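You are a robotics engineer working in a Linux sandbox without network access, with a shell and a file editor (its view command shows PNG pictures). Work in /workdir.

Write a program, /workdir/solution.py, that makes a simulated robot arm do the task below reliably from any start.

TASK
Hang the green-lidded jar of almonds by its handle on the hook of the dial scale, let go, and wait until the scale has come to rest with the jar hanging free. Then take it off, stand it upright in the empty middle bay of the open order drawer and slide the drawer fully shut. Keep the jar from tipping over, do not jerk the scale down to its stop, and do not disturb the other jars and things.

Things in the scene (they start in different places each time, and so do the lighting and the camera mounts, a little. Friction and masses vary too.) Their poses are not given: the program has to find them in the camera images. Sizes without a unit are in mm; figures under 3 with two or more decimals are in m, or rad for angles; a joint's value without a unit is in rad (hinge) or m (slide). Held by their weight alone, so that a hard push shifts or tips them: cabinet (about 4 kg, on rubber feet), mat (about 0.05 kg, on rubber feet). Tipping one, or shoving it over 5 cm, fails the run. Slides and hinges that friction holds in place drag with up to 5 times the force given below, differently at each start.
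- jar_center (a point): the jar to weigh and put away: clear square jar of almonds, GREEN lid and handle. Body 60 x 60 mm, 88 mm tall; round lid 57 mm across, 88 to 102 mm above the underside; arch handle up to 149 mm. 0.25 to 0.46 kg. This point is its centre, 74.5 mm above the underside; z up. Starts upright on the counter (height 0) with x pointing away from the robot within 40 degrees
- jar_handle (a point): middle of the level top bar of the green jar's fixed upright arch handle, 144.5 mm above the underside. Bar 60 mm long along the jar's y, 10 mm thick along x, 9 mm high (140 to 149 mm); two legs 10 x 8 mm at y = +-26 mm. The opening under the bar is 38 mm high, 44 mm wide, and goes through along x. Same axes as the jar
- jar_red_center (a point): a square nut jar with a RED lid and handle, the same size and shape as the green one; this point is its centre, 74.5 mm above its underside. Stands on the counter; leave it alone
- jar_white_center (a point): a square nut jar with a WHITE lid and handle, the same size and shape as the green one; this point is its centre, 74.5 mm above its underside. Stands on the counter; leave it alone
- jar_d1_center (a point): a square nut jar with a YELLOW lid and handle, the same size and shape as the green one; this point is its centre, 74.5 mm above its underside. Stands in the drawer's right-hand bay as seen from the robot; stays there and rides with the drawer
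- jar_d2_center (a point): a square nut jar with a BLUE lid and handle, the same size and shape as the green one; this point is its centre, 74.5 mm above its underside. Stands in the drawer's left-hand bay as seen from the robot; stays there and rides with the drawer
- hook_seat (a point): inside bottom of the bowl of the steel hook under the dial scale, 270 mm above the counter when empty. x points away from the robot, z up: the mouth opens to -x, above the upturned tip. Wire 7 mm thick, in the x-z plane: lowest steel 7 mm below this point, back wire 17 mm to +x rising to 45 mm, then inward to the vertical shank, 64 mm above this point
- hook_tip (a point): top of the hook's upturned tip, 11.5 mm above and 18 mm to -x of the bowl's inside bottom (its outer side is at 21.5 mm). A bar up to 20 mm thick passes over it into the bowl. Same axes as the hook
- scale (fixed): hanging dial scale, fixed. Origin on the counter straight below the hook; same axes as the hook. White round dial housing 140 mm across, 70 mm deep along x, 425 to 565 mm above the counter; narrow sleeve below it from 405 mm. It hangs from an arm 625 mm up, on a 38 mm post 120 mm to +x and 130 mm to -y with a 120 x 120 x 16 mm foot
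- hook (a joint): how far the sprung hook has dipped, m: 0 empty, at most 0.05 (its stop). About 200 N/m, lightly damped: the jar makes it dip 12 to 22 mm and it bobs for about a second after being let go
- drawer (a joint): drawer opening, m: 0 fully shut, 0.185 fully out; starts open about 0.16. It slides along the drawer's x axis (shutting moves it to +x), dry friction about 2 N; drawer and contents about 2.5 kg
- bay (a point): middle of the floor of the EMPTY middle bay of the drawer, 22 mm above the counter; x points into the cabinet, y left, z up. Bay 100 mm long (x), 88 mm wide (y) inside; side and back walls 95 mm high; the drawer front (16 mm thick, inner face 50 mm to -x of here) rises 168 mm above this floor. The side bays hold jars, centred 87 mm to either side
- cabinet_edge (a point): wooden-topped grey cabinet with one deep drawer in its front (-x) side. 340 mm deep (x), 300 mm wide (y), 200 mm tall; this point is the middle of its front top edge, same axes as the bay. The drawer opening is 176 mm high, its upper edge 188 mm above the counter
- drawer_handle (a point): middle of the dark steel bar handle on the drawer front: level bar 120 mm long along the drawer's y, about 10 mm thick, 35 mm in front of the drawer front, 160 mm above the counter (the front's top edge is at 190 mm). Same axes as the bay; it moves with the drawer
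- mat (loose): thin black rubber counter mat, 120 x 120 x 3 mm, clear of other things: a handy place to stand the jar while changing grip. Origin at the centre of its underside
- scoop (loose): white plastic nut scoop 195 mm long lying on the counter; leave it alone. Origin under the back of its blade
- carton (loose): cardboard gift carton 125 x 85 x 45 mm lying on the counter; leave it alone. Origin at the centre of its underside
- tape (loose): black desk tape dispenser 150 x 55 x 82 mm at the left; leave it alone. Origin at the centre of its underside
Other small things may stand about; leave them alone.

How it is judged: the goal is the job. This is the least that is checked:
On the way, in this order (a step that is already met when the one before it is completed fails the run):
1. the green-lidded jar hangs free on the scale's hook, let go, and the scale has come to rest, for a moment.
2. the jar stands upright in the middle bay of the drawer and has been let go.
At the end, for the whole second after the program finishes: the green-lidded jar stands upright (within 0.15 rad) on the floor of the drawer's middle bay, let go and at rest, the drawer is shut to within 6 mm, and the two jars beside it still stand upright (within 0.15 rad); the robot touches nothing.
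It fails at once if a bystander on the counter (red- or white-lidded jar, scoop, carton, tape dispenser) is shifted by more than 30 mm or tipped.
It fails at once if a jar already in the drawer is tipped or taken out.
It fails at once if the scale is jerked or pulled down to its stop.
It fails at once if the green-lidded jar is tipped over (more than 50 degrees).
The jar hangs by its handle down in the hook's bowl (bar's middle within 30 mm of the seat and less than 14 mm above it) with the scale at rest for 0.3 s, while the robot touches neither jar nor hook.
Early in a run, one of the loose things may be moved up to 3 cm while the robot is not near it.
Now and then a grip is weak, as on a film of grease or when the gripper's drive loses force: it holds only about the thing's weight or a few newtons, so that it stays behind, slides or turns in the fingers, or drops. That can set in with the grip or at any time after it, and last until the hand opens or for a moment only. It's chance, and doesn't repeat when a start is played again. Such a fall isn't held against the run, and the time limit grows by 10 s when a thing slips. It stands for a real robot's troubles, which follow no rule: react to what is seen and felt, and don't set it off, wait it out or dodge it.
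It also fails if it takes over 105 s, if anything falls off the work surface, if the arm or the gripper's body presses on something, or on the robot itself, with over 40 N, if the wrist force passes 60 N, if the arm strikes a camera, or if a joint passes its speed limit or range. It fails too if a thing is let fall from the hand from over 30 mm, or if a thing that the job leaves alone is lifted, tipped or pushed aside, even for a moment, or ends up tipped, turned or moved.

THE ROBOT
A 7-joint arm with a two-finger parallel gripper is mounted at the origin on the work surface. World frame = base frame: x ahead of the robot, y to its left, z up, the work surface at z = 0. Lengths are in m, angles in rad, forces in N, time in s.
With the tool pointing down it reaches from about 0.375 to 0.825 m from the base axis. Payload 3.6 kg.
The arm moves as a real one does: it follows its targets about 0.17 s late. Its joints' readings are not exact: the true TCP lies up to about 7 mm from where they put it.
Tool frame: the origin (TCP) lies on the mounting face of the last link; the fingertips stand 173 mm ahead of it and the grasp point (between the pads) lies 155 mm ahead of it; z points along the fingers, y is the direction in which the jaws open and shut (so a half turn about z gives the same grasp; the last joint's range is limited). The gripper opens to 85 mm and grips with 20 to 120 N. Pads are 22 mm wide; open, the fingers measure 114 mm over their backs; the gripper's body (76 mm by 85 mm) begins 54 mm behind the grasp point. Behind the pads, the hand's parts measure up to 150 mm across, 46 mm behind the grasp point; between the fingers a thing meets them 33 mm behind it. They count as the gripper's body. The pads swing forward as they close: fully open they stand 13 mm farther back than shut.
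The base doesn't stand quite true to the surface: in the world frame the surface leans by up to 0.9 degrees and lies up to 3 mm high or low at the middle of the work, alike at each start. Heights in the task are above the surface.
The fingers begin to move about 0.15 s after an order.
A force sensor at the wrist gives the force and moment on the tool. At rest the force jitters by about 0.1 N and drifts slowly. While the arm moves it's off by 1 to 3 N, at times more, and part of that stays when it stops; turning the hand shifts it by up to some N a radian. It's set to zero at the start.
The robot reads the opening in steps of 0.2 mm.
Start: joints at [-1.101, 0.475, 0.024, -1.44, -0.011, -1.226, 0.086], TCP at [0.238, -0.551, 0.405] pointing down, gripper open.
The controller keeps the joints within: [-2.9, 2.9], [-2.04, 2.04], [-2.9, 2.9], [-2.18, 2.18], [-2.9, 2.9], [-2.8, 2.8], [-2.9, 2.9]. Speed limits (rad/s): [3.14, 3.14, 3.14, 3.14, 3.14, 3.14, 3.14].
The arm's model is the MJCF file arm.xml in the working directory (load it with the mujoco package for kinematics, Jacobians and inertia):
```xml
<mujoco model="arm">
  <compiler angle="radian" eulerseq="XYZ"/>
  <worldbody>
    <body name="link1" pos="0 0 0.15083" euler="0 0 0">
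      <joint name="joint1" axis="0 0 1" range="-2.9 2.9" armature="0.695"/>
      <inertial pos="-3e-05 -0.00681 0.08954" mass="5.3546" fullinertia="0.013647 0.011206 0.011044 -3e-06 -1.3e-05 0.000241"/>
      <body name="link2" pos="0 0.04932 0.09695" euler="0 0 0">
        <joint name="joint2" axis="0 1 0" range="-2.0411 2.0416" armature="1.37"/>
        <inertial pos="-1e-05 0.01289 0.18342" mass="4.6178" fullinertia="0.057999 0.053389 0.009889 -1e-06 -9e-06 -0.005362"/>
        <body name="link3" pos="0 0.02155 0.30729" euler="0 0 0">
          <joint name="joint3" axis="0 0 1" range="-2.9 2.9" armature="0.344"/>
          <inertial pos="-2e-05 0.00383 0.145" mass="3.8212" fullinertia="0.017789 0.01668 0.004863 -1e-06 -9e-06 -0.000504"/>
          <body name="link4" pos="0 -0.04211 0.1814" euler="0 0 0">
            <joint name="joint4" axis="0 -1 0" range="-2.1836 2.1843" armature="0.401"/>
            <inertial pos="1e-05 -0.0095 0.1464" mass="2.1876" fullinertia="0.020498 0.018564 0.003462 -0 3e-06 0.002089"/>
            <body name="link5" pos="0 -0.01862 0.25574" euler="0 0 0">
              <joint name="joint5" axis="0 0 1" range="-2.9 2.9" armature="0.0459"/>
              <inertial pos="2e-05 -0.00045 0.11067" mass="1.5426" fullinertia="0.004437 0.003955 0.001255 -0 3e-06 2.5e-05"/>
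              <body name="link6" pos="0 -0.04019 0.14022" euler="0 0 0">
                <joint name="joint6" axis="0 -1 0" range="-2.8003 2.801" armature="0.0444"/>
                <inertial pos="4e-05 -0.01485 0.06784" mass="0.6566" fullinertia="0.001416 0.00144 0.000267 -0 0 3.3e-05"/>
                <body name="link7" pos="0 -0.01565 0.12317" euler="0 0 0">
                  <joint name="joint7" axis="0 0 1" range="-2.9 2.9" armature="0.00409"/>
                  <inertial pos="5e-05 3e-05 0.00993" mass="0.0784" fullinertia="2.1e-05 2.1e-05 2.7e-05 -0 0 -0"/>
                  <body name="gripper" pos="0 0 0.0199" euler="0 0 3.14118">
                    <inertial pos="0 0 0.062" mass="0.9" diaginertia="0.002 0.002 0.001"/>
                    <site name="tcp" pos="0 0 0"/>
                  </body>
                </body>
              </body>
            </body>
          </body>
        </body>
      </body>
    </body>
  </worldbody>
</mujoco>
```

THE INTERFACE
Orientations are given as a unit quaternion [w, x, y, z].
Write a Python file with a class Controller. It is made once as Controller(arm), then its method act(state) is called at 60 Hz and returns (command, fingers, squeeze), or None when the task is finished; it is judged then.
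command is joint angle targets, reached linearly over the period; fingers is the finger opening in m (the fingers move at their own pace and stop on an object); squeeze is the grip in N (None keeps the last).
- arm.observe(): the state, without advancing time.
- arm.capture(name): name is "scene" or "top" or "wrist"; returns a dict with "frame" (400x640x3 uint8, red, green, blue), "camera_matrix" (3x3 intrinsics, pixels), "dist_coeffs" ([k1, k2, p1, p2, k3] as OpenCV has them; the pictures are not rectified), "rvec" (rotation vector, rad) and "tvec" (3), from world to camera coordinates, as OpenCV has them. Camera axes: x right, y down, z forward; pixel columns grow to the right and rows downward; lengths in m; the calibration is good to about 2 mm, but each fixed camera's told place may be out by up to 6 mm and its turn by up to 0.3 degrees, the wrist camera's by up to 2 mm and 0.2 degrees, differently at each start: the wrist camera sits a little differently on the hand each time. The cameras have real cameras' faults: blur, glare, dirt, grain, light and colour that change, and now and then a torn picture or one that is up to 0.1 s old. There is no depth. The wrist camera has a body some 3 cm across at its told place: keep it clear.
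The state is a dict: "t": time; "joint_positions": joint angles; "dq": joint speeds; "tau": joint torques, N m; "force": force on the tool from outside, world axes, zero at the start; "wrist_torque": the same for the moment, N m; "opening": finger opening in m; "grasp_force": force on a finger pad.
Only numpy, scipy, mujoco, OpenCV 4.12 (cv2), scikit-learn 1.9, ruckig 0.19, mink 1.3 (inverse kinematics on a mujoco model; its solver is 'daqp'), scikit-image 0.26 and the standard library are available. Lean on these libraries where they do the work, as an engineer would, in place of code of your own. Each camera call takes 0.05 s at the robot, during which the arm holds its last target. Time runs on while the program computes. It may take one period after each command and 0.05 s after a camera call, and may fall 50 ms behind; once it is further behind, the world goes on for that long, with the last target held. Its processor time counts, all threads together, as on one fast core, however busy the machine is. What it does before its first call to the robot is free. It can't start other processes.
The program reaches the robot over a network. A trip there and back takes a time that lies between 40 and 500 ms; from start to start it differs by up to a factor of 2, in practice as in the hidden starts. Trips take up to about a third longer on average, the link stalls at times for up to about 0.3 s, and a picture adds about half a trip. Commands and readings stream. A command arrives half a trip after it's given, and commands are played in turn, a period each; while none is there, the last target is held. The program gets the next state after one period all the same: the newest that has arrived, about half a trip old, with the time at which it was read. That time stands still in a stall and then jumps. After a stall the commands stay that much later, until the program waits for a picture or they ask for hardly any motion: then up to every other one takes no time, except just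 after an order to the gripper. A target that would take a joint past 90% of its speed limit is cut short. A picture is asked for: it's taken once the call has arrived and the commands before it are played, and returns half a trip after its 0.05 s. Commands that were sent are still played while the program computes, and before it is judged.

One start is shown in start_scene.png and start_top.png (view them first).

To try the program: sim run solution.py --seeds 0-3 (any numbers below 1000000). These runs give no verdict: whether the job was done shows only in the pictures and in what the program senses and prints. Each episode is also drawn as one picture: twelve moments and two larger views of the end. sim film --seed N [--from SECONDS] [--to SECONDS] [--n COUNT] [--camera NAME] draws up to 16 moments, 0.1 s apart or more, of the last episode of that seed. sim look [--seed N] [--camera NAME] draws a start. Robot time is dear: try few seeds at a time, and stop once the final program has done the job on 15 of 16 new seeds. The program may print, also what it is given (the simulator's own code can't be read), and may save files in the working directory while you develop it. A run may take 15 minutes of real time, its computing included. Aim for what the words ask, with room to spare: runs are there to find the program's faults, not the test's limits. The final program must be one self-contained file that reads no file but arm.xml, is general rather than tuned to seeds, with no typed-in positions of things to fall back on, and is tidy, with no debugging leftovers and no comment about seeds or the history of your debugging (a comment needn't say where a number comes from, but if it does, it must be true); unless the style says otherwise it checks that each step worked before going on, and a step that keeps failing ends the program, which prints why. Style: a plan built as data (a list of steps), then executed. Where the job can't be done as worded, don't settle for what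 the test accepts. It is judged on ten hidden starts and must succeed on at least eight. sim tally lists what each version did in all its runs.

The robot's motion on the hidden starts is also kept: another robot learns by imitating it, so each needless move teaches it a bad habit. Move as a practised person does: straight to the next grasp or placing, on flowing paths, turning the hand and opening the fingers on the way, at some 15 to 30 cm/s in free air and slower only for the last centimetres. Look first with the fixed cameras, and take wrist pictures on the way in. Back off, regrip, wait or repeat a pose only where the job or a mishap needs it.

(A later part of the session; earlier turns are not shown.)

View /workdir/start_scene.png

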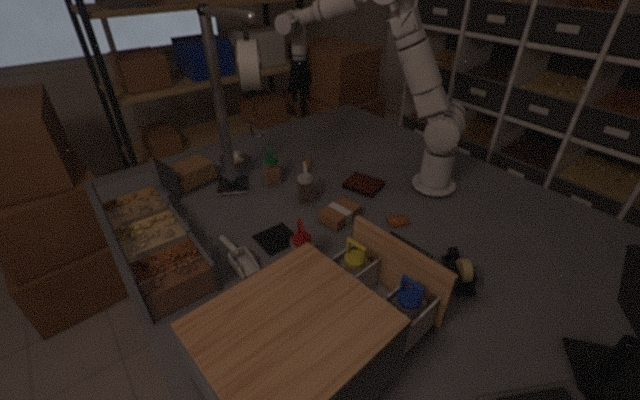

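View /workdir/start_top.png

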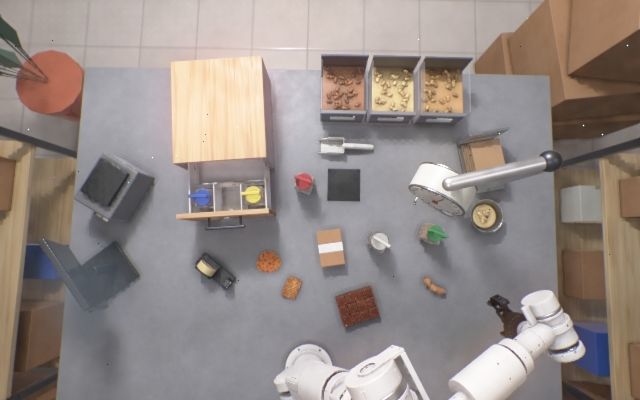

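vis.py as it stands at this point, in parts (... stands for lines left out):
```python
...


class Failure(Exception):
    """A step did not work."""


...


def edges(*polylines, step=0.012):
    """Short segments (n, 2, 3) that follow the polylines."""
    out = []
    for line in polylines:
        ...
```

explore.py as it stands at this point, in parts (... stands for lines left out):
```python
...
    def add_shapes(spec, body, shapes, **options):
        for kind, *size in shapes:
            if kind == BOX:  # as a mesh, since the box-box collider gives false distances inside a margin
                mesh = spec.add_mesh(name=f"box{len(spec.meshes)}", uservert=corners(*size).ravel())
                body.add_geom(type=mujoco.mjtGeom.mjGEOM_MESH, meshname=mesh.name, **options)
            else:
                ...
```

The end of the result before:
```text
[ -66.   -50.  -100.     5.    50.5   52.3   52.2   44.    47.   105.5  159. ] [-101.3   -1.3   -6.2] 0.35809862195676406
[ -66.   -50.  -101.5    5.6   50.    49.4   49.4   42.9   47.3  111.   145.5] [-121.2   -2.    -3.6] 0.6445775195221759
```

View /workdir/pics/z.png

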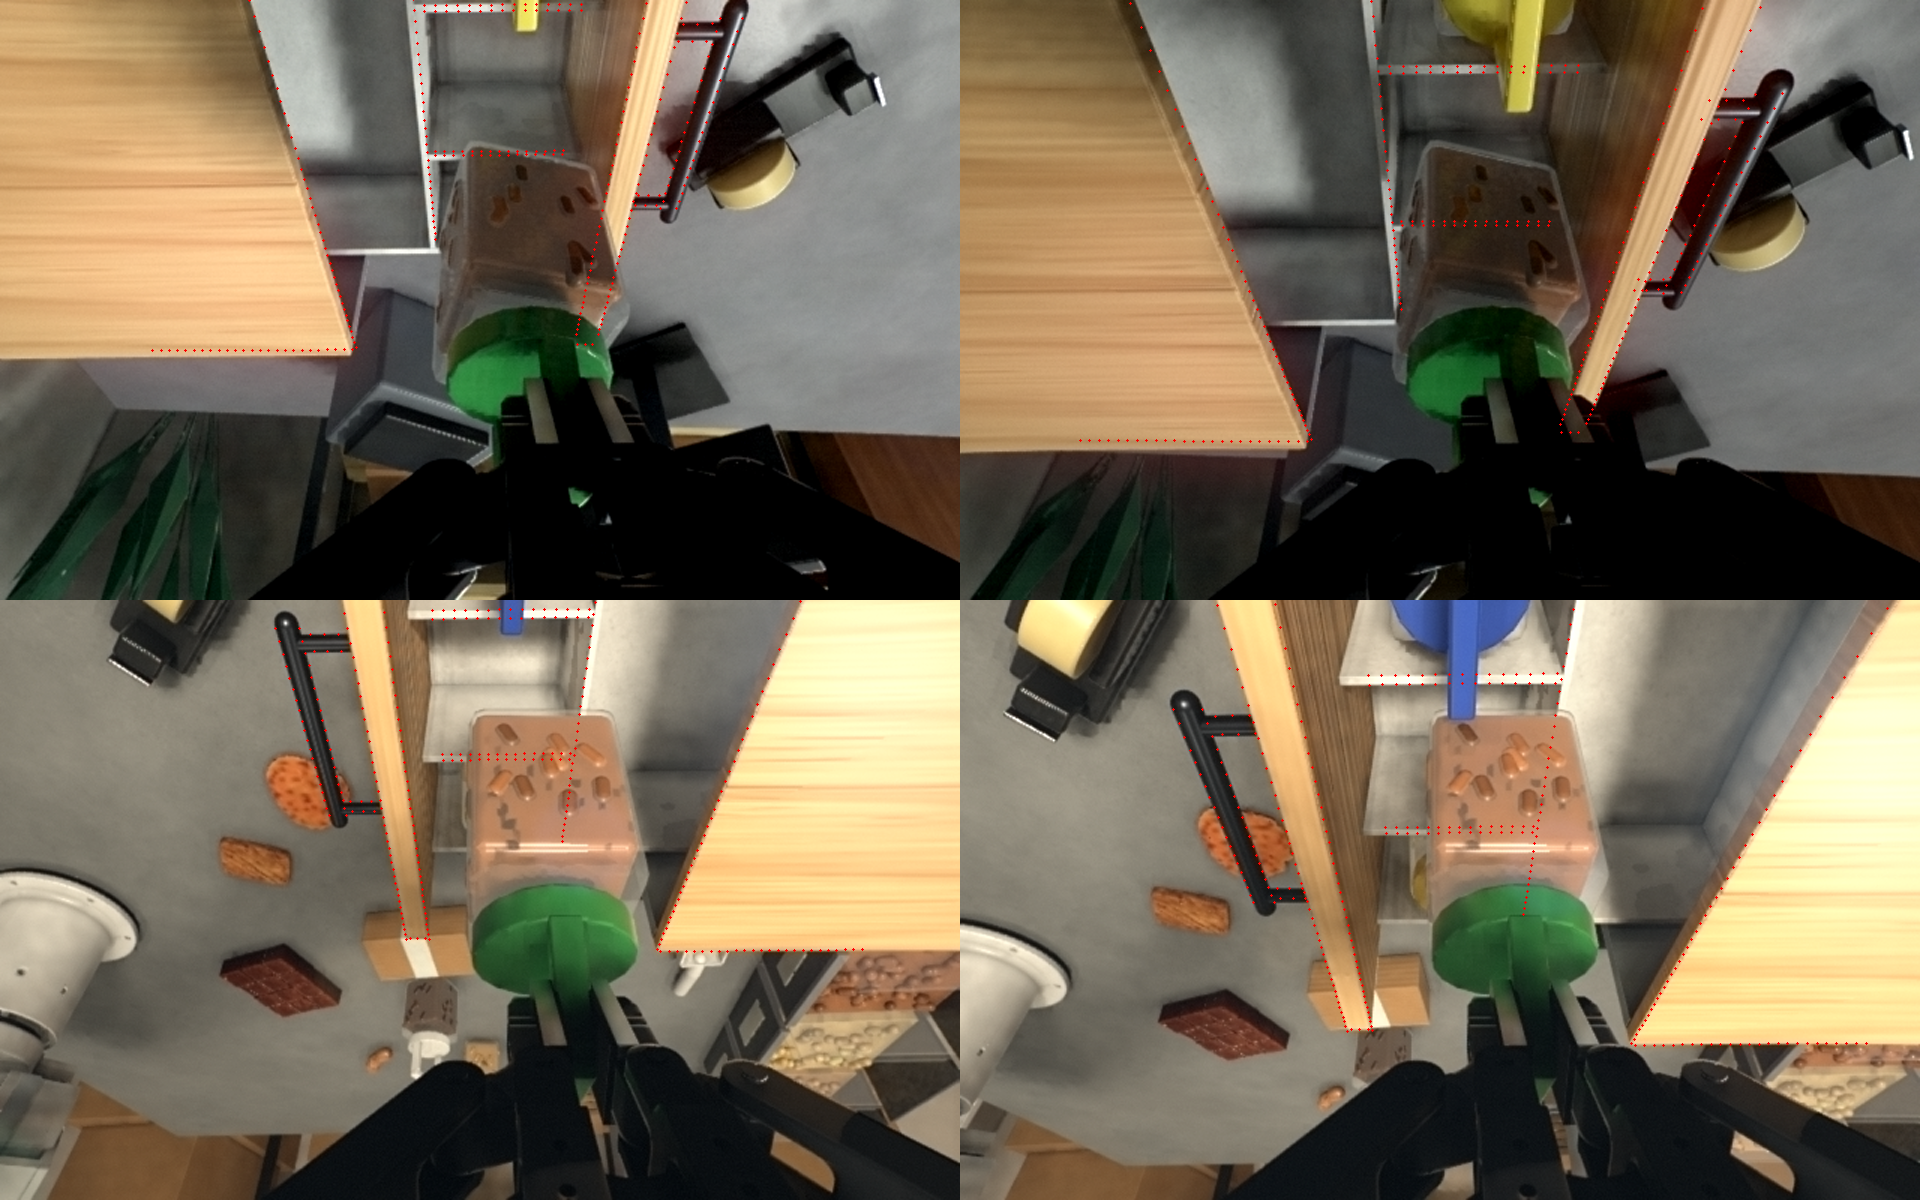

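```bash
cd /workdir; mkdir -p old; mv vis.py kin.py explore.py part_*.py t[0-9].py reach.py v.py old/; cat > solution.py <<'E'
"""Weigh the green-lidded jar on the hanging scale, stand it in the drawer and shut the drawer.

The hand pinches one corner of the jar's handle and leans sideways over it. That one grip leaves
the middle of the bar free for the hook, passes under the scale's housing and fits into the bay.
The top camera gives the layout; the wrist camera corrects it at the jar, the hook and the bay.

Poses are 4x4 matrices. The hand's frame is the tool's, moved to the grasp point. The jar's frame
lies in its underside, with y towards the gripped corner. The scale's, the cabinet's and the
drawer's frames lie on the counter, below the hook, the front top edge and the bay's middle.
"""
import itertools
from collections import Counter, deque
from typing import Callable, NamedTuple

import cv2
import mink
import mujoco
import numpy as np
from scipy.interpolate import BSpline
from scipy.optimize import least_squares
from scipy.spatial.transform import Rotation
from skimage.measure import find_contours

cv2.setNumThreads(1)
EX, EY, EZ = np.eye(3)


class Failure(Exception):
    """A step did not work."""


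class Dropped(Failure):
    """The jar has left the fingers."""


class Crooked(Failure):
    """The jar is held, but has slid or turned too far to go on with."""


def require(condition, problem, kind=Failure):
    if not condition:
        raise kind(problem)


# ---------------------------------------------------------------- geometry

def pose(position=(0, 0, 0), rotvec=(0, 0, 0)):
    T = np.eye(4)
    T[:3, :3] = cv2.Rodrigues(np.asarray(rotvec, float))[0]
    T[:3, 3] = position
    return T


def apply(T, points):
    return np.asarray(points) @ T[:3, :3].T + T[:3, 3]


def relative(frame, T):
    return np.linalg.inv(frame) @ T


def yaw_of(T):
    return np.arctan2(T[1, 0], T[0, 0])


def tilt_of(T):
    return np.arccos(np.clip(T[2, 2], -1, 1))


def bearing(point):
    return np.arctan2(point[1], point[0])


def wrap(angle):
    return (angle + np.pi) % (2 * np.pi) - np.pi


def corners(low, high):
    return np.array(list(itertools.product(*zip(low, high))), float)


def arc(centre, u, v, radius, start=0.0, stop=2 * np.pi, n=24):
    angles = np.linspace(start, stop, n + 1)[:, None]
    return np.asarray(centre) + radius * (np.cos(angles) * u + np.sin(angles) * v)


def edges(*polylines, step=0.012):
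    """Short segments (n, 2, 3) that follow the polylines."""
    segments = []
    for line in polylines:
        for a, b in itertools.pairwise(np.asarray(line, float)):
            segments += itertools.pairwise(np.linspace(a, b, max(1, round(np.linalg.norm(b - a) / step)) + 1))
    return np.array(segments)


# ---------------------------------------------------------------- sizes and settings

RATE = 60
GRASP_AHEAD = 0.155
BAR = np.array([0, 0, 0.14])  # middle of the underside of the jar's handle bar
LID = np.array([0, 0, 0.095])
SEAT = np.array([0, 0, 0.27])
POST = np.array([0.12, -0.13, 0.625])
HUB = np.array([-0.037, 0, 0.495])  # red hub of the dial's needle
SPRING = 200.0
BAY_FLOOR = 0.022
BAY_WHEN_SHUT = 0.05  # x of the bay in the cabinet's frame
DRAWER_HANDLE = np.array([-0.101, 0, 0.16])

FLIP = np.diag([1.0, -1.0, -1.0, 1.0])
HALF_TURN = pose(rotvec=np.pi * EZ)
GRIP = pose((0, 0.031, 0.137), np.radians(-32) * EX) @ pose(rotvec=np.pi / 2 * EZ) @ FLIP  # hand in the jar's frame
WIDE, AJAR, NARROW, SHUT = 0.08, 0.055, 0.026, 0.0
SQUEEZE = 80.0
FAST, NEAR, SLOW, CREEP = 0.25, 0.12, 0.06, 0.012
BLEND_TICKS = 22
ROOM = 0.03  # clearance that free moves try to keep
BUMP = 12.0  # change of force that stops a move
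THREAD_HEIGHT = 0.0215  # of the bar over the seat, with the hook midway between bar and lid
MAX_TRIES = 4


# ---------------------------------------------------------------- seeing

def scale_edges():
    along = POST * (1, 1, 0) / np.hypot(*POST[:2])
    across, over_hook = np.cross(EZ, along), POST[2] * EZ
    ball = arc(POST, EX, EY, 0.023, n=16)
    arm = [(over_hook + side * across, POST - 0.03 * along + side * across) for side in (-0.008, 0.008)]
    arm_end = arc(over_hook - 0.021 * along, across, -along, 0.012, 0, np.pi, n=6)
    dial = arc((-0.0345, 0, 0.495), EY, EZ, 0.0645, n=32)
    back_rim = arc((0.024, 0, 0.495), EY, EZ, 0.066, 0.3, 1.3, n=6)
    return edges(ball, *arm, arm_end, dial, back_rim)


def drawer_edges():
    front = [[(x, -0.145, 0.19), (x, 0.145, 0.19)] for x in (-0.066, -0.05)]
    handle = [[DRAWER_HANDLE + (x, y, 0) for y in (-0.06, 0.06)] for x in (-0.0053, 0.0053)]
    posts = [[(x, side * y, 0.16) for x in (-0.095, -0.075)] for side in (-1, 1) for y in (0.046, 0.054)]
    back = [[(x, -0.12, 0.117), (x, 0.12, 0.117)] for x in (0.05, 0.054)]
    dividers = [[(x, side * y, 0.117) for x in (-0.04, 0.05)] for side in (-1, 1) for y in (0.044, 0.0475)]
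    return np.vstack([edges(*front, *back, step=0.01), edges(*handle, *posts, *dividers, step=0.005)])


SCALE_EDGES, DRAWER_EDGES = scale_edges(), drawer_edges()
CABINET_EDGES = edges([(x, y, 0.2) for x, y in [(0, -0.15), (0, 0.15), (0.34, 0.15), (0.34, -0.15), (0, -0.15)]])
HOOK_WIRE = edges([SEAT + (x / 1000, 0, z / 1000) for x, z in [
    (-18, 8), (-12.4, -1.5), (-8, -3.5), (8.8, -3.5), (13.2, 0.2), (17, 14), (17, 38), (11, 52), (0, 63.4)]], step=0.002)
JAR_TOP_EDGES = edges(arc(0.1 * EZ, EX, EY, 0.0285), *[[(x, -0.03, 0.149), (x, 0.03, 0.149)] for x in (-0.005, 0.005)], step=0.005)
JAR_SIDE_EDGES = edges([(-0.029, 0.029, 0.06), (-0.029, 0.029, 0.004)], [(0.029, 0.029, 0.06), (0.029, 0.029, 0.004)],
                       [(-0.025, 0.03, 0), (0.025, 0.03, 0)], step=0.004)
GREEN_PARTS = [np.vstack([arc(z * EZ, EX, EY, 0.0285, n=32) for z in (0.088, 0.102)]),
               corners((-0.005, -0.03, 0.14), (0.005, 0.03, 0.149)),
               corners((-0.005, -0.03, 0.102), (0.005, -0.022, 0.14)),
               corners((-0.005, 0.022, 0.102), (0.005, 0.03, 0.14))]


class Picture:
    def __init__(self, shot):
        self.rgb = shot["frame"].astype(np.float32)
        self.K, self.distortion = shot["camera_matrix"], shot["dist_coeffs"]
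        self.from_world = pose(shot["tvec"], shot["rvec"])
        self.eye = np.linalg.inv(self.from_world)[:3, 3]
        self.tensors = {}

    def project(self, points):
        local = apply(self.from_world, points)
        xy = local[..., :2] / np.maximum(local[..., 2:], 1e-3)
        r2 = np.minimum((xy * xy).sum(-1, keepdims=True), 1.5)
        k1, k2, _, _, k3 = self.distortion
        return xy * (1 + r2 * (k1 + r2 * (k2 + r2 * k3))) * self.K.diagonal()[:2] + self.K[:2, 2]

    def on_level(self, pixels, height):
        """The world points at the given height that are seen at the pixels."""
        xy = cv2.undistortPoints(np.asarray(pixels, float).reshape(-1, 1, 2), self.K, self.distortion)[:, 0]
        rays = np.c_[xy, np.ones(len(xy))] @ self.from_world[:3, :3]
        return self.eye + rays * (height - self.eye[2]) / rays[:, 2:]

    def tint(self, colour, blur):
        r, g, b = cv2.split(cv2.GaussianBlur(self.rgb, (0, 0), blur))
        excess = {"red": r - g, "green": g - np.maximum(r, b), "blue": b - np.maximum(r, g),
                  "yellow": np.minimum(r, g) - b - np.abs(r - g)}[colour]
        return excess / (np.maximum(np.maximum(r, g), b) + 20)

    def spots(self, response, height, count):
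        """World points, within the arm's reach, of the strongest peaks of a response image."""
        rows, cols = np.nonzero(response == cv2.dilate(response, np.ones((19, 19))))
        strongest = np.argsort(-response[rows, cols])[:60]
        points = self.on_level(np.c_[cols, rows][strongest], height)
        radius = np.hypot(points[:, 0], points[:, 1])
        points = points[(radius > 0.3) & (radius < 0.9) & (points[:, 0] > 0)][:count]
        require(len(points), "nothing of the colour looked for is in view")
        return points

    def edge_scores(self, model, poses, blur):
        """How clearly (up to 1) the picture shows the model's edges at each of the poses."""
        if blur not in self.tensors:
            smooth = cv2.GaussianBlur(np.sqrt(self.rgb + 8), (0, 0), blur)
            gx, gy = (cv2.Sobel(smooth, -1, *order, scale=blur / 8) for order in ((1, 0), (0, 1)))
            self.tensors[blur] = cv2.merge([cv2.transform(g, np.ones((1, 3))) for g in (gx * gx, gx * gy, gy * gy)])
        points = model.reshape(-1, 3) @ poses[:, :3, :3].transpose(0, 2, 1) + poses[:, None, :3, 3]
        pixels = self.project(points).astype(np.float32)
        a, b = pixels[:, 0::2], pixels[:, 1::2]
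        xx, xy, yy = cv2.split(cv2.remap(self.tensors[blur], (a + b) / 2, None, cv2.INTER_LINEAR))
        tx, ty = np.moveaxis(b - a, -1, 0)
        across = (xx * ty * ty - 2 * xy * tx * ty + yy * tx * tx) / (tx * tx + ty * ty + 1e-9)
        strength = np.sqrt(np.maximum(across, 0)) - np.sqrt(np.maximum(xx + yy - across, 0))
        return (strength / (np.abs(strength) + 0.6)).mean(1)

    def match(self, model, guess, spans, steps, blurs=(2.0, 1.0), pivot=(0, 0, 0)):
        """The pose near the guess at which the model's edges show best, and its score.

        Spans and steps of the search are shifts along and turns about the guess's axes through the pivot."""
        steps = np.array(steps, float)

        def best_around(T, reach, blur):
            axes = [step * np.arange(-n, n + 1) for step, n in zip(steps, reach)]
            offsets = np.stack(np.meshgrid(*axes), -1).reshape(-1, 6)
            moves = np.tile(np.eye(4), (len(offsets), 1, 1))
            moves[:, :3, :3] = Rotation.from_rotvec(offsets[:, 3:]).as_matrix()
            moves[:, :3, 3] = offsets[:, :3] + pivot - moves[:, :3, :3] @ pivot
            scores = self.edge_scores(model, T @ moves, blur)
            return T @ moves[scores.argmax()], scores.max(), offsets[scores.argmax()].any()

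        best, score, _ = best_around(guess, np.rint(spans / np.maximum(steps, 1e-9)), blurs[0])
        for _ in range(3):
            steps /= 2
            for _ in range(5):
                best, score, moved = best_around(best, np.sign(steps), blurs[1])
                if not moved:
                    break
        return best, score

    def distance_outside(self, parts, T, pixels):
        """Signed distances of the pixels from the silhouette of convex parts placed at T."""
        distance = np.inf
        for part in parts:
            points = self.project(apply(T, part))
            hull = points[cv2.convexHull(points.astype(np.float32), returnPoints=False)[:, 0]]
            sides = np.roll(hull, -1, 0) - hull
            normals = sides[:, ::-1] * (1, -1) / np.linalg.norm(sides, axis=1, keepdims=True)
            distance = np.minimum(distance, (pixels @ normals.T - (hull * normals).sum(1)).max(1))
        return distance


def find_scale(top):
    red = top.tint("red", 1.2)
    ring = cv2.circle(np.zeros((15, 15), np.uint8), (7, 7), 7, 1)
    for hub in top.spots(red - cv2.dilate(red, ring), HUB[2], 5):
        scale, score = top.match(SCALE_EDGES, pose(hub, bearing(hub) * EZ) @ pose(-HUB), (0.003, 0.003, 0, 0, 0, 0.8),
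                                 (0.003, 0.003, 0, 0, 0, 0.033), (1.0, 1.0), HUB)
        if score > 0.22:
            return scale
    raise Failure("the scale is not to be seen")


def find_jar(top):
    lid = top.spots(top.tint("green", 3.0), 0.11, 1)[0]
    jar, score = top.match(JAR_TOP_EDGES, pose(lid * (1, 1, 0), bearing(lid) * EZ), (0.006, 0.006, 0, 0, 0, np.pi / 2),
                           (0.002, 0.002, 0, 0, 0, 0.12), (0.7, 0.7))
    require(score > 0.1, "the green-lidded jar is not to be seen")
    return jar


def find_cabinet(top):
    """The cabinet's and the drawer's frames, starting from the two jars that flank the bay."""
    blues, yellows = (top.spots(top.tint(colour, 3.0), 0.12, 8) for colour in ("blue", "yellow"))
    for blue, yellow in itertools.product(blues, yellows):
        if abs(np.linalg.norm(blue - yellow) - 0.174) < 0.025 and bearing(blue) > bearing(yellow):
            bay = (blue + yellow) / 2
            guess = pose(bay * (1, 1, 0), (bearing(blue - yellow) - np.pi / 2) * EZ) @ pose(0.11 * EX)
            cabinet, score = top.match(CABINET_EDGES, guess, (0.03, 0.018, 0, 0, 0, 0.15), (0.006, 0.006, 0, 0, 0, 0.03))
            if score > 0.25:
                return cabinet, cabinet @ pose(relative(cabinet, pose(bay))[0, 3] * EX)
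    raise Failure("the drawer is not to be seen")


def fit_hook(wrist, scale):
    """The scale's frame, corrected by the outline of the hook's wire."""
    eye = apply(np.linalg.inv(scale), wrist.eye)
    sideways = np.cross(HOOK_WIRE[:, 1] - HOOK_WIRE[:, 0], HOOK_WIRE.mean(1) - eye)
    sideways = 0.0035 * (sideways / np.linalg.norm(sideways, axis=1, keepdims=True))[:, None]
    outline = np.vstack([HOOK_WIRE + sideways, HOOK_WIRE - sideways])
    scale, score = wrist.match(outline, scale, (0.02, 0.02, 0.012, 0, 0, 0), (0.002, 0.0025, 0.002, 0, 0, 0), (1.5, 0.8))
    require(score > 0.2, "the hook is not to be seen")
    return scale


def fit_drawer(wrist, drawer, cabinet):
    """The drawer's and the cabinet's frames, corrected by their edges."""
    opening = relative(drawer, cabinet)
    drawer, score = wrist.match(DRAWER_EDGES, drawer, (0.018, 0.018, 0.012, 0, 0, 0), (0.002, 0.003, 0.004, 0, 0, 0.015))
    require(score > 0.15, "the bay is not to be seen")
    return drawer, wrist.match(CABINET_EDGES, drawer @ opening, (0.015, 0, 0, 0, 0, 0), (0.0015, 0, 0, 0, 0, 0))[0]


def green_outline(wrist, hand, opening, near):
    """Points on the outline of the green lid and handle near a world point, away from the fingers."""
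    tint = wrist.tint("green", 0.7)
    _, labels, stats, centres = cv2.connectedComponentsWithStats((tint > 0.08).astype(np.uint8))
    reach = 0.09 * wrist.K[0, 0] / np.linalg.norm(near - wrist.eye)
    chosen = (stats[:, cv2.CC_STAT_AREA] > 150) & (np.linalg.norm(centres - wrist.project(near), axis=1) < reach)
    chosen[0] = False
    blob = chosen[labels]
    require(blob.any(), "the green lid is not where it should be")
    around = cv2.dilate(blob.astype(np.uint8), np.ones((7, 7)))
    outline = np.vstack(find_contours(tint * around, np.median(tint[blob]) / 2))[:, ::-1]
    outline = outline[::max(1, len(outline) // 250)]
    tip = 0.018 - 0.013 * (opening / 0.085) ** 2
    fingers = [corners((-0.012, side * opening / 2, -0.04), (0.014, side * (opening / 2 + 0.016), tip)) for side in (-1, 1)]
    if opening < NARROW:
        fingers = [np.vstack(fingers)]
    fingers.append(corners((-0.02, -0.075, -0.07), (0.02, 0.075, -0.025)))
    outline = outline[wrist.distance_outside(fingers, hand, outline) > 6]
    require(len(outline) > 40, "too little of the green lid shows")
    return outline


def fit_green(wrist, outline, guess, spread):
    """The jar's pose that best explains the outline; spread says how far each shift and turn may be off."""
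    def moved(x):
        return guess @ pose(LID) @ pose(*np.split(x * spread, 2)) @ pose(-LID)

    def residuals(x, tolerance):
        distance = wrist.distance_outside(GREEN_PARTS, moved(x), outline) / tolerance
        return np.r_[np.sign(distance) * np.sqrt(np.log1p(distance ** 2)), 2 * x]

    x = np.zeros(6)
    for tolerance in (15, 3, 1):
        x = least_squares(residuals, x, args=(tolerance,), max_nfev=15, ftol=1e-3).x
    agreeing = np.abs(wrist.distance_outside(GREEN_PARTS, moved(x), outline)) < 2
    return moved(x), agreeing.mean()


# ---------------------------------------------------------------- arm model and paths

BOX, CYLINDER, CAPSULE = mujoco.mjtGeom.mjGEOM_BOX, mujoco.mjtGeom.mjGEOM_CYLINDER, mujoco.mjtGeom.mjGEOM_CAPSULE
ROBOT_SHAPES = {
    "link4": [(CAPSULE, 0.052, (0, -0.02, 0), (0, -0.02, 0.23))],
    "link5": [(CAPSULE, 0.04, (0, 0, 0), (0, 0, 0.14)), (CYLINDER, 0.042, (0, -0.085, 0.14), (0, 0.06, 0.14))],
    "link6": [(CYLINDER, 0.038, (0, -0.016, 0), (0, -0.016, 0.143))],
    "gripper": [(CYLINDER, 0.04, (0, 0, 0), (0, 0, 0.06)),
                (BOX, (-0.038, -0.043, 0.04), (0.038, 0.043, 0.101)),
                (BOX, (-0.015, -0.068, 0.06), (0.015, 0.068, 0.095)),
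                (BOX, (-0.015, -0.045, 0.095), (0.015, 0.045, 0.125)),
                (BOX, (-0.011, -0.025, 0.125), (0.011, 0.025, 0.173)),
                (CAPSULE, 0.02, (0.076, -0.025, 0.03), (0.03, -0.025, 0.01))],
}
JAR_SHAPES = [(BOX, (-0.03, -0.03, 0), (0.03, 0.03, 0.102))]
OBSTACLE_SHAPES = {
    "scale": [(CYLINDER, 0.07, (-0.035, 0, 0.495), (0.035, 0, 0.495)),
              (CAPSULE, 0.012, (0, 0, 0.417), (0, 0, 0.625)),
              (CAPSULE, 0.008, (0, 0, 0.335), (0, 0, 0.41)),
              (BOX, (-0.022, -0.004, 0.263), (0.021, 0.004, 0.33)),
              (CAPSULE, 0.013, (-0.015, 0.015, 0.625), POST),
              (CAPSULE, 0.022, POST * (1, 1, 0), POST)],
    "cabinet": [(BOX, (0, -0.15, 0), (0.34, 0.15, 0.2))],
    "drawer": [(BOX, (-0.066, -0.15, 0), (-0.05, 0.15, 0.19)),
               (BOX, (-0.107, -0.065, 0.155), (-0.066, 0.065, 0.165)),
               (BOX, (-0.05, -0.135, 0), (0.11, 0.135, 0.117)),
               (BOX, (-0.03, -0.117, 0), (0.03, -0.057, 0.171)),
               (BOX, (-0.03, 0.057, 0), (0.03, 0.117, 0.171))],
}


def to_coords(T):
    """A hand pose as [x, y, z, heading, tilt, lean], in which paths are interpolated."""
    heading, tilt, lean = Rotation.from_matrix((T @ FLIP)[:3, :3]).as_euler("ZYX")
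    outward = bearing(T[:3, 3])
    return np.r_[T[:3, 3], outward + wrap(heading - outward), tilt, lean]


def to_poses(coords):
    poses = np.tile(np.eye(4), (len(coords), 1, 1))
    poses[:, :3, :3] = Rotation.from_euler("ZYX", coords[:, 3:]).as_matrix()
    poses[:, :3, 3] = coords[:, :3]
    return poses @ FLIP


def timed(start, legs):
    """Hand coords for each period along the legs [(pose or curve, speed)], with corners and speed changes blended."""
    points, times = np.array([start]), np.zeros(1)
    for target, speed in legs:
        piece = np.vstack([points[-1], to_coords(target) if target.shape == (4, 4) else target])
        lengths = np.linalg.norm(np.diff(piece, axis=0) * (1, 1, 1, 0.15, 0.15, 0.15), axis=1)
        points, times = np.vstack([points, piece[1:]]), np.r_[times, times[-1] + np.cumsum(lengths) / speed]
    window = np.hanning(BLEND_TICKS + 2)[1:-1]
    ticks = np.arange(1 - BLEND_TICKS, times[-1] * RATE + BLEND_TICKS) / RATE
    return np.transpose([np.convolve(np.interp(ticks, times, c), window / window.sum(), "valid") for c in points.T])


def quaternion(T):
    return Rotation.from_matrix(T[:3, :3]).as_quat(scalar_first=True)


def add_shapes(spec, body, shapes, **options):
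    for kind, *size in shapes:
        if kind == BOX:  # as a mesh, since the box-box collider gives false distances within a margin
            mesh = spec.add_mesh(name=f"box{len(spec.meshes)}", uservert=corners(*size).ravel())
            body.add_geom(type=mujoco.mjtGeom.mjGEOM_MESH, meshname=mesh.name, **options)
        else:
            body.add_geom(type=kind, size=(size[0], 0, 0), fromto=np.r_[size[1], size[2]], **options)


class Kinematics:
    """The arm, with rough shapes for itself, the held jar and what they must keep clear of."""

    def __init__(self):
        spec = mujoco.MjSpec.from_file("arm.xml")
        spec.body("gripper").add_site(name="grasp", pos=GRASP_AHEAD * EZ)
        for name, shapes in ROBOT_SHAPES.items():
            add_shapes(spec, spec.body(name), shapes, contype=1, conaffinity=0, margin=ROOM)
        add_shapes(spec, spec.body("gripper").add_body(name="held", pos=EZ), JAR_SHAPES, contype=2, conaffinity=0, margin=ROOM)
        for name, shapes in OBSTACLE_SHAPES.items():
            add_shapes(spec, spec.worldbody.add_body(name=name, mocap=True), shapes, contype=0, conaffinity=3)
        self.model = spec.compile()
        self.data = mujoco.MjData(self.model)
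        self.configuration = mink.Configuration(self.model)
        self.reach_task = mink.FrameTask("grasp", "site", position_cost=1.0, orientation_cost=0.3)
        self.elbow_task = mink.PostureTask(self.model, cost=[0, 0, 0.01, 0, 0, 0, 0])
        self.elbow_task.set_target(np.zeros(7))
        self.limits = [mink.ConfigurationLimit(self.model, min_distance_from_limits=0.04)]

    def arrange(self, held, **obstacles):
        """Place the obstacles, and the jar in the hand's frame (None with an empty hand)."""
        for name, T in obstacles.items():
            index = self.model.body(name).mocapid[0]
            self.data.mocap_pos[index], self.data.mocap_quat[index] = T[:3, 3], quaternion(T)
        jar = self.model.body("held")
        self.model.geom_contype[jar.geomadr] = 0 if held is None else 2
        if held is not None:
            jar.pos, jar.quat = held[:3, 3] + GRASP_AHEAD * EZ, quaternion(held)

    def hand(self, q):
        self.configuration.update(q)
        return self.configuration.get_transform_frame_to_world("grasp", "site").as_matrix()

    def solve(self, T, q, iterations=2):
        self.configuration.update(q)
        self.reach_task.set_target(mink.SE3.from_matrix(T))
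        for _ in range(iterations):
            step = mink.solve_ik(self.configuration, [self.reach_task, self.elbow_task], 1.0, "daqp",
                                 damping=2e-4, limits=self.limits)
            self.configuration.integrate_inplace(step, 1.0)
        return self.configuration.q

    def clearances(self, coords, q):
        """The room around the robot at each of the hand coords in turn: at most ROOM, negative if out of reach."""
        for T in to_poses(coords):
            self.data.qpos = q = self.solve(T, q)
            mujoco.mj_kinematics(self.model, self.data)
            mujoco.mj_collision(self.model, self.data)
            reached = np.linalg.norm(self.reach_task.compute_error(self.configuration)[:3]) < 0.004
            yield self.data.contact.dist.min(initial=ROOM) if reached else -ROOM

    def route(self, q, start, goal, leave, arrive):
        """The shortest roomy curve between two hand poses that leaves and arrives along the given vectors."""
        start, goal = to_coords(start), to_coords(goal)
        controls = np.linspace(start[:3] + leave, goal[:3] - arrive, 4)
        inward = -controls * (1, 1, 0) / np.hypot(controls[:, :1], controls[:, 1:2])
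        candidates = []
        for pull, rise in itertools.product((0, 0.03, 0.06, 0.1, 0.14, 0.19), (0, 0.04, 0.09)):
            bent = controls + np.c_[[0, 1, 1, 0]] * (pull * inward + rise * EZ)
            knots = [0, 0, 0, 0, 1 / 3, 2 / 3, 1, 1, 1, 1]
            curve = BSpline(knots, np.vstack([start[:3], bent, goal[:3]]), 3)(np.linspace(0, 1, 61))
            travelled = np.r_[0, np.cumsum(np.linalg.norm(np.diff(curve, axis=0), axis=1))]
            turning = start[3:] + np.outer(travelled / max(travelled[-1], 1e-9), goal[3:] - start[3:])
            candidates.append((travelled[-1], np.c_[curve, turning]))
        q = self.solve(to_poses(start[None])[0], q, 6)
        best, best_cost = None, np.inf
        for cost, curve in sorted(candidates, key=lambda candidate: candidate[0]):
            for room in self.clearances(curve[3::3], q):
                cost += 100 * (ROOM - room) ** 2 if room > 0.003 else np.inf
                if cost >= best_cost:
                    break
            else:
                best, best_cost = curve, cost
        require(best is not None, "there is no clear way for the arm")
        return best


# ---------------------------------------------------------------- the robot's basic actions

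class Robot:
    """Actions are generators that yield one command per period."""

    def __init__(self, arm):
        self.arm = arm
        self.kinematics = Kinematics()
        self.states = deque(maxlen=6)
        self.q = self.coords = None  # as last commanded
        self.fingers = 0.085
        self.held = None  # the jar's pose in the hand's frame

    def sense(self, state):
        self.states.append(state)
        if self.q is None:
            self.q = np.array(state["joint_positions"])
            self.coords = to_coords(self.kinematics.hand(self.q))

    @property
    def hand(self):
        return to_poses(self.coords[None])[0]

    @property
    def felt_hand(self):
        return self.kinematics.hand(self.states[-1]["joint_positions"])

    @property
    def force(self):
        return np.mean([state["force"] for state in self.states], axis=0)

    @property
    def opening(self):
        return self.states[-1]["opening"]

    def wait(self, seconds):
        for _ in range(round(seconds * RATE)):
            yield self.q, self.fingers, SQUEEZE

    def go(self, coords):
        self.coords, self.q = coords, self.kinematics.solve(to_poses(coords[None])[0], self.q)
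        yield self.q, self.fingers, SQUEEZE

    def move(self, *legs, bump=BUMP):
        """Follow the legs; stop if the jar is lost, and back off from a bump."""
        path, before = timed(self.coords, legs), self.force
        for tick, coords in enumerate(path):
            yield from self.go(coords)
            lost = self.held is not None and self.opening < 0.004
            bumped = np.linalg.norm(self.force - before) > bump
            if lost or bumped:
                halt = path[max(0, tick - RATE // 2)] if bumped else path[min(tick + 3, len(path) - 1)]
                for coords in timed(self.coords, [(halt[None], FAST)]):
                    yield from self.go(coords)
                raise Dropped("the jar slipped out of the fingers") if lost else Failure("the hand bumped into something")

    def creep(self, direction, reach, resistance):
        """Creep along the direction until it is resisted, then ease off. Returns whether it was."""
        for coords in timed(self.coords, [(pose(reach * direction) @ self.hand, CREEP)]):
            yield from self.go(coords)
            if -self.force @ direction > resistance:
                return True
        yield from self.wait(0.3)
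        return -self.force @ direction > resistance

    def set_fingers(self, opening):
        """Open or close the fingers, and wait until they have arrived or hold something."""
        self.fingers = opening
        for _ in range(2 * RATE):
            yield from self.wait(1 / RATE)
            gripping = opening == SHUT and all(state["grasp_force"] > 0.4 * SQUEEZE for state in self.states)
            if gripping or abs(self.opening - opening) < 0.002:
                return

    def look(self, camera, settle=0.2):
        yield from self.wait(settle)
        picture = Picture(self.arm.capture(camera))
        self.sense(self.arm.observe())
        return picture


# ---------------------------------------------------------------- the job

class Job(Robot):
    def __init__(self, arm):
        super().__init__(arm)
        self.jar = self.scale = self.cabinet = self.drawer = None
        self.way_out = [], np.zeros(3)  # legs that lead clear of the present place, and the direction to go on in
        self.empty_force = self.weight = None

    def travel(self, goal, arrive=(0, 0, 0), then=()):
        """Leave the present place and flow on, around the obstacles, to the goal."""
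        legs, leave = self.way_out
        self.kinematics.arrange(self.held, scale=self.scale, cabinet=self.cabinet, drawer=self.drawer)
        curve = self.kinematics.route(self.q, legs[-1][0] if legs else self.hand, goal, leave, np.array(arrive))
        self.way_out = [], np.zeros(3)
        yield from self.move(*legs, (curve, FAST), *then)

    def holding_at(self, frame, point, part=BAR):
        """The hand's pose that holds the jar upright and square to the frame, its part at the frame's point."""
        turned = relative(frame, self.hand @ self.held)[0, 0] < 0
        return frame @ pose(point, turned * np.pi * EZ) @ pose(-part) @ np.linalg.inv(self.held)

    def inspect(self, reading, settle=0.2):
        """Take a wrist picture and make a reading of it; a picture that makes no sense is taken again."""
        for tries_left in (2, 1, 0):
            try:
                return reading((yield from self.look("wrist", settle)))
            except Failure as problem:
                if not tries_left or type(problem) is not Failure:
                    raise

    def free_jar(self, wrist, guess, sway=0.002):
        outline = green_outline(wrist, self.felt_hand, self.opening, apply(guess, LID))
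        jar, agreement = fit_green(wrist, outline, guess, np.array([0.03, 0.03, 0.015, sway, sway, 0.3]))
        require(agreement > 0.55, "the green lid's outline does not fit")
        return jar

    def held_jar(self, wrist):
        """Measure how the jar sits in the fingers: the lid gives its place, the body's edges its turn."""
        require(self.opening > 0.004, "the jar slipped out of the fingers", Dropped)
        hand = self.felt_hand
        jar = hand @ self.held
        outline = green_outline(wrist, hand, self.opening, apply(jar, LID))
        for spans in ((0, 0, 0, 0.3, 0.04, 0.04), (0, 0, 0, 0.02, 0.02, 0.02)):
            jar, agreement = fit_green(wrist, outline, jar, np.array([0.01, 0.02, 0.02, 0.002, 0.002, 0.002]))
            jar, _ = wrist.match(JAR_SIDE_EDGES, jar, spans, (0, 0, 0, 0.02, 0.02, 0.04), (1.5, 1.0), LID)
        require(agreement > 0.5, "the green lid's outline does not fit")
        self.held = relative(hand, jar)

    def grip_error(self):
        """How far the gripped corner has slid from its proper place, and how far the jar has turned."""
        error = GRIP @ self.held
        return np.linalg.norm(apply(error, GRIP[:3, 3]) - GRIP[:3, 3]), tilt_of(error)

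    def pinch(self):
        self.empty_force = self.force
        yield from self.set_fingers(SHUT)
        require(0.006 < self.opening < 0.014, "the fingers did not close on the handle")
        self.held = relative(self.hand, self.jar)

    def line_up(self, sway=0.002):
        """With open fingers around the handle: look, and adjust until its corner lies between the pads."""
        for _ in range(4):
            self.jar = yield from self.inspect(lambda wrist: self.free_jar(wrist, self.jar, sway), settle=0.15)
            if np.linalg.norm((self.jar @ GRIP - self.hand)[:3, 3]) < 0.004:
                return
            yield from self.move((self.jar @ GRIP, SLOW))
        raise Failure("the jar does not keep still")

    def survey(self):
        top = yield from self.look("top", settle=0)
        self.jar, self.scale = find_jar(top), find_scale(top)
        self.cabinet, self.drawer = find_cabinet(top)

    def room_to_lift(self, jar):
        """The least clearance while gripping the jar and lifting it."""
        self.kinematics.arrange(None, scale=self.scale, cabinet=self.cabinet, drawer=self.drawer)
        gripping, lifted = to_coords(jar @ GRIP), to_coords(pose(0.16 * EZ) @ jar @ GRIP)
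        path = np.vstack([np.linspace(self.coords, lifted, 12), np.linspace(lifted, gripping, 5)])
        return min(list(self.kinematics.clearances(path, self.q))[12:])

    def pick_up(self):
        def merit(jar):
            return self.room_to_lift(jar) - 0.004 * abs(to_coords(jar @ GRIP)[3] - self.coords[3])

        self.jar = max(self.jar, self.jar @ HALF_TURN, key=merit)
        self.fingers = WIDE
        above = self.jar @ GRIP @ pose(-0.065 * EZ)
        yield from self.travel(above, arrive=0.03 * above[:3, 2])
        self.jar = yield from self.inspect(lambda wrist: self.free_jar(wrist, self.jar))
        yield from self.move((self.jar @ GRIP @ pose(-0.04 * EZ), NEAR), (self.jar @ GRIP, 0.08))
        self.way_out = [(self.hand @ pose(-0.065 * EZ), NEAR)], np.zeros(3)
        yield from self.line_up()
        yield from self.pinch()
        self.way_out = [(pose(0.01 * EZ) @ self.hand, SLOW), (pose(0.135 * EZ) @ self.hand, 0.2)], 0.045 * EZ

    def hang(self):
        def hook_and_jar(wrist):
            self.held_jar(wrist)
            return fit_hook(wrist, self.scale)

        yield from self.travel(self.holding_at(self.scale, SEAT + (-0.085, 0, 0.035)), arrive=0.02 * self.scale[:3, 0])
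        scale = yield from self.inspect(hook_and_jar)
        shift = pose((scale - self.scale)[:3, 3])
        self.scale, self.cabinet, self.drawer = scale, shift @ self.cabinet, shift @ self.drawer
        slid, turned = self.grip_error()
        require(slid < 0.016 and turned < 0.3, "the jar has slipped in the fingers", Crooked)
        carrying = self.force
        self.weight = np.clip((self.empty_force - carrying)[2], 2.4, 4.5)
        before, over = (self.holding_at(self.scale, SEAT + (x, 0, THREAD_HEIGHT)) for x in (-0.05, 0.001))
        self.way_out = [(over, SLOW), (before, SLOW)], 0.02 * EZ
        yield from self.move((before, NEAR), (over, SLOW), (self.holding_at(self.scale, SEAT - self.weight / SPRING * EZ), 0.05))
        yield from self.wait(0.35)
        require((self.force - carrying)[2] > 0.45 * self.weight, "the hook did not take the jar's weight")

    def weigh(self):
        if self.held is not None:
            self.jar, self.held = self.hand @ self.held, None
            yield from self.set_fingers(AJAR)
            yield from self.wait(0.6)
        seen = deque(maxlen=3)
        for _ in range(20):
            self.jar = yield from self.inspect(lambda wrist: self.free_jar(wrist, self.jar, 0.05), settle=0.1)
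            offset = apply(relative(self.scale, self.jar), BAR) - SEAT
            require(np.hypot(*offset[:2]) < 0.018 and -0.032 < offset[2] < -0.005, "the jar does not hang in the hook's bowl")
            seen.append(apply(self.jar, LID))
            if len(seen) == seen.maxlen and np.ptp(seen, axis=0).max() < 0.001:
                return
        raise Failure("the scale does not come to rest")

    def take_off(self):
        yield from self.move((self.jar @ GRIP, SLOW))
        yield from self.pinch()
        yield from self.move((self.holding_at(self.scale, SEAT + THREAD_HEIGHT * EZ), SLOW))
        yield from self.inspect(self.held_jar, settle=0.15)
        over, before = (self.holding_at(self.scale, SEAT + (x, 0, THREAD_HEIGHT)) for x in (0, -0.055))
        self.way_out = [(over, SLOW), (before, 0.1)], 0.04 * (EZ - self.scale[:3, 0])

    def stow(self):
        def bay_and_jar(wrist):
            self.held_jar(wrist)
            return fit_drawer(wrist, self.drawer, self.cabinet)

        def in_bay(height):
            return self.holding_at(self.drawer, (0.007, 0, height), part=np.zeros(3))

        yield from self.travel(in_bay(0.22))
        self.drawer, self.cabinet = yield from self.inspect(bay_and_jar)
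        slid, turned = self.grip_error()
        require(slid < 0.016 and turned < 0.1, "the jar has slipped in the fingers", Crooked)
        self.way_out = [(in_bay(0.22), NEAR)], np.zeros(3)
        yield from self.move((in_bay(0.19), NEAR), (in_bay(BAY_FLOOR + 0.025), 0.18), (in_bay(BAY_FLOOR + 0.003), SLOW))
        require((yield from self.creep(-EZ, 0.01, self.force[2] + 2.5)), "the jar did not meet the bay's floor")
        self.jar, self.held = self.felt_hand @ self.held, None
        yield from self.set_fingers(NARROW)
        self.way_out = [(pose(0.07 * EZ) @ self.hand, NEAR)], 0.03 * EZ

    def shut_drawer(self):
        turned = relative(self.drawer, self.jar)[0, 0] < 0
        attitude = pose(rotvec=-0.2 * EY) @ pose(rotvec=turned * np.pi * EZ) @ pose(-GRIP[:3, 3]) @ GRIP
        stroke = relative(self.drawer, self.cabinet)[0, 3] + BAY_WHEN_SHUT
        inward = self.drawer[:3, 0]

        def pushing(distance):
            return self.drawer @ pose(DRAWER_HANDLE + (distance - 0.017, 0, 0.002)) @ attitude

        yield from self.travel(pushing(-0.035), arrive=-0.04 * EZ)
        self.fingers = SHUT
        yield from self.wait(.3)
        yield from self.move((pushing(0.005), SLOW), (pushing(stroke - 0.03), NEAR), (pushing(stroke - 0.012), SLOW), bump=25)
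        stopped = yield from self.creep(inward, 0.03, -self.force @ inward + 7)
        self.gap = (pushing(stroke) - self.felt_hand)[:3, 3] @ inward
        yield from self.move((pushing(stroke - 0.03), NEAR), (pose(0.04 * EZ) @ pushing(stroke - 0.06), NEAR), bump=np.inf)
        require(stopped and self.gap < 0.01, "the drawer did not shut")


class Step(NamedTuple):
    name: str
    action: Callable


PLAN = [
    Step("survey the counter", Job.survey),
    Step("pick up the jar", Job.pick_up),
    Step("hang the jar on the hook", Job.hang),
    Step("let go and wait for the scale to rest", Job.weigh),
    Step("take the jar off the hook", Job.take_off),
    Step("stand the jar in the bay", Job.stow),
    Step("shut the drawer", Job.shut_drawer),
]


class Controller:
    def __init__(self, arm):
        self.job = Job(arm)
        self.commands = self.execute(PLAN)

    def act(self, state):
        self.job.sense(state)
        return next(self.commands, None)

    def execute(self, plan):
        for step in plan:
            try:
                yield from step.action(self.job)
            except Failure as problem:
                print(f"Could not {step.name}: {problem}.")
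                yield from self.job.wait(1.5)
                return
        print("Done.")
E
cat > devtail.py <<'E'

# ======== development logging ========
import pickle, time, os
np.set_printoptions(precision=1, suppress=True, linewidth=200)
_L={'pics':[],'log':[],'ev':[]}
def _t(): return _L['log'][-1][0]['t'] if _L['log'] else 0
def _say(*a): print('%5.1f'%_t(),*a)
_look=Robot.look
def look(self,camera,settle=.2):
    p=yield from _look(self,camera,settle)
    _L['pics'].append(dict(cam=camera,frame=p.rgb.astype(np.uint8),camera_matrix=p.K,dist_coeffs=p.distortion,rvec=cv2.Rodrigues(p.from_world[:3,:3])[0].ravel(),tvec=p.from_world[:3,3],st=self.states[-1],step=_L.get('step'),job={k:getattr(self,k,None) for k in('jar','held','scale','cabinet','drawer')}))
    return p
Robot.look=look
def _e(T): return Rotation.from_matrix(T[:3,:3]).as_euler('xyz',degrees=True)
_m=Picture.match
def match(self,model,*a,**k):
    r=_m(self,model,*a,**k);_L['score']=r[1]
    if model is DRAWER_EDGES:_L['ds']=r[1]
    return r
Picture.match=match
_fg=fit_green
def fit_green(*a):
    r=_fg(*a);_L['agree']=r[1];return r
_fj=Job.free_jar
def free_jar(self,*a,**k):
    T=_fj(self,*a,**k);E=GRIP@relative(self.felt_hand,T);_say('   free',apply(E,BAR)*1e3-BAR*1e3,_e(E),'%.2f'%_L['agree'],*(['seat',(apply(relative(self.scale,T),BAR)-SEAT)*1e3] if T[2,3]>.06 else []));return T
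Job.free_jar=free_jar
_hj=Job.held_jar
def held_jar(self,*a,**k):
    _hj(self,*a,**k);E=GRIP@self.held;_say('   held',apply(E,BAR)*1e3-BAR*1e3,_e(E),'%.2f %.2f'%(_L['agree'],_L['score']),'open %.1f'%(self.opening*1e3),'F',self.force)
Job.held_jar=held_jar
_fh=fit_hook
def fit_hook(w,s):
    T=_fh(w,s);_say('   hook',relative(s,T)[:3,3]*1e3,'%.2f'%_L['score']);return T
_fd=fit_drawer
def fit_drawer(w,d,c):
    D,C=_fd(w,d,c);_say('   drawer',relative(d,D)[:3,3]*1e3,_e(relative(d,D)),'%.2f'%_L['ds'],'open',relative(D,C)[:3,3]*1e3);return D,C
_cr=Robot.creep
def creep(self,d,*a):
    h=self.hand;f=self.force;r=yield from _cr(self,d,*a);_say('   creep',r,'%.1f'%((self.hand-h)[:3,3]@d*1e3),f,self.force);return r
Robot.creep=creep
def _wrap(name):
    f=getattr(Job,name)
    def g(self,*a):
        _L['step']=name;_L['ev'].append((_t(),name));_say(name,'F',self.force);return (yield from f(self,*a))
    return g
for _l in [v for v in list(globals().values()) if isinstance(v,list) and v and isinstance(v[0],Step)]:
    for _i,_s in enumerate(_l):
        if _s.action.__name__!='g':_l[_i]=_s._replace(action=_wrap(_s.action.__name__))
_act=Controller.act
def act(self,st):
    try:c=_act(self,st)
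    except Exception:
        import traceback;traceback.print_exc();c=None
    if c is None:
        f='data/r_%d.pkl'%(time.time()*1000%1e9);pickle.dump(_L,open(f,'wb'));_say('end',f,'gap',getattr(self.job,'gap',None))
    else:_L['log'].append((st,c,self.job.coords))
    return c
Controller.act=act
E
cat > mk.sh <<'E'
cat solution.py devtail.py $1 > dev.py
E
sh mk.sh; cat > t1.py <<'E'
from solution import *
import pickle,glob,time
np.set_printoptions(precision=3,suppress=True,linewidth=200)
print(GRIP)
for f in sorted(glob.glob('data/g_*')):
    d=pickle.load(open(f,'rb'));t=time.process_time();j=Job(None);j.sense(d['st']);t=time.process_time()
    top=Picture(d['top'][0]);j.jar,j.scale=find_jar(top),find_scale(top);j.cabinet,j.drawer=find_cabinet(top)
    print(*[np.r_[T[:2,3],yaw_of(T)] for T in (j.jar,j.scale,j.cabinet,j.drawer)],'%.2f'%(time.process_time()-t),np.array([j.room_to_lift(j.jar),j.room_to_lift(j.jar@HALF_TURN)]))
E
python t1.py
```

```text
[[ 0.     1.     0.     0.   ]
 [ 0.848 -0.    -0.53   0.031]
 [-0.53   0.    -0.848  0.137]
 [ 0.     0.     0.     1.   ]]
[ 0.666  0.027 -0.261] [ 0.581 -0.296 -0.227] [ 0.69   0.299 -0.099] [ 0.583  0.309 -0.099] 0.07 [-0.017  0.028]
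[ 0.47  -0.413 -0.375] [ 0.608 -0.312 -0.51 ] [0.672 0.299 0.093] [0.557 0.288 0.093] 0.07 [0.011 0.03 ]
[ 0.646 -0.104 -0.519] [ 0.614 -0.317 -0.203] [ 0.677  0.296 -0.082] [ 0.569  0.305 -0.082] 0.06 [ 0.03  -0.026]
[ 0.466 -0.418 -0.322] [ 0.611 -0.28  -0.186] [ 0.693  0.304 -0.084] [ 0.588  0.313 -0.084] 0.06 [0.008 0.03 ]
[ 0.474 -0.43  -0.493] [ 0.608 -0.296 -0.461] [0.664 0.272 0.017] [0.552 0.27  0.017] 0.07 [-0.03  0.03]
[ 0.659  0.029 -0.183] [ 0.621 -0.288 -0.405] [ 0.69   0.307 -0.044] [ 0.588  0.312 -0.044] 0.06 [0.    0.006]
[ 0.47  -0.432 -0.399] [ 0.622 -0.292 -0.54 ] [ 0.677  0.287 -0.024] [ 0.57   0.289 -0.024] 0.06 [-0.    0.03]
[ 0.627 -0.118 -0.211] [ 0.582 -0.3   -0.469] [0.671 0.293 0.06 ] [0.561 0.287 0.06 ] 0.06 [ 0.03  -0.079]
[ 0.671  0.024 -0.233] [ 0.598 -0.306 -0.192] [ 0.685  0.313 -0.05 ] [ 0.575  0.319 -0.05 ] 0.07 [-0.017  0.03 ]
[ 0.672  0.027 -0.147] [ 0.622 -0.283 -0.432] [0.701 0.274 0.054] [0.596 0.268 0.054] 0.06 [-0.012  0.005]
[ 0.466 -0.422 -0.332] [ 0.612 -0.291 -0.501] [ 0.697  0.292 -0.073] [ 0.589  0.3   -0.073] 0.06 [0.011 0.03 ]
[ 0.623 -0.11  -0.174] [ 0.584 -0.328 -0.302] [ 0.656  0.304 -0.093] [ 0.551  0.314 -0.093] 0.05 [ 0.03  -0.074]
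[ 0.472 -0.41  -0.272] [ 0.583 -0.309 -0.391] [ 0.668  0.32  -0.064] [ 0.561  0.327 -0.064] 0.06 [0.002 0.03 ]
[ 0.492 -0.426 -0.036] [ 0.603 -0.291 -0.374] [ 0.704  0.319 -0.042] [ 0.602  0.323 -0.042] 0.06 [0.021 0.03 ]
[ 0.458 -0.424 -0.551] [ 0.613 -0.308 -0.481] [0.69  0.276 0.075] [0.584 0.268 0.075] 0.06 [-0.015  0.03 ]
[ 0.655  0.031 -0.437] [ 0.625 -0.335 -0.422] [ 0.686  0.32  -0.087] [ 0.578  0.329 -0.087] 0.05 [-0.017  0.03 ]
```

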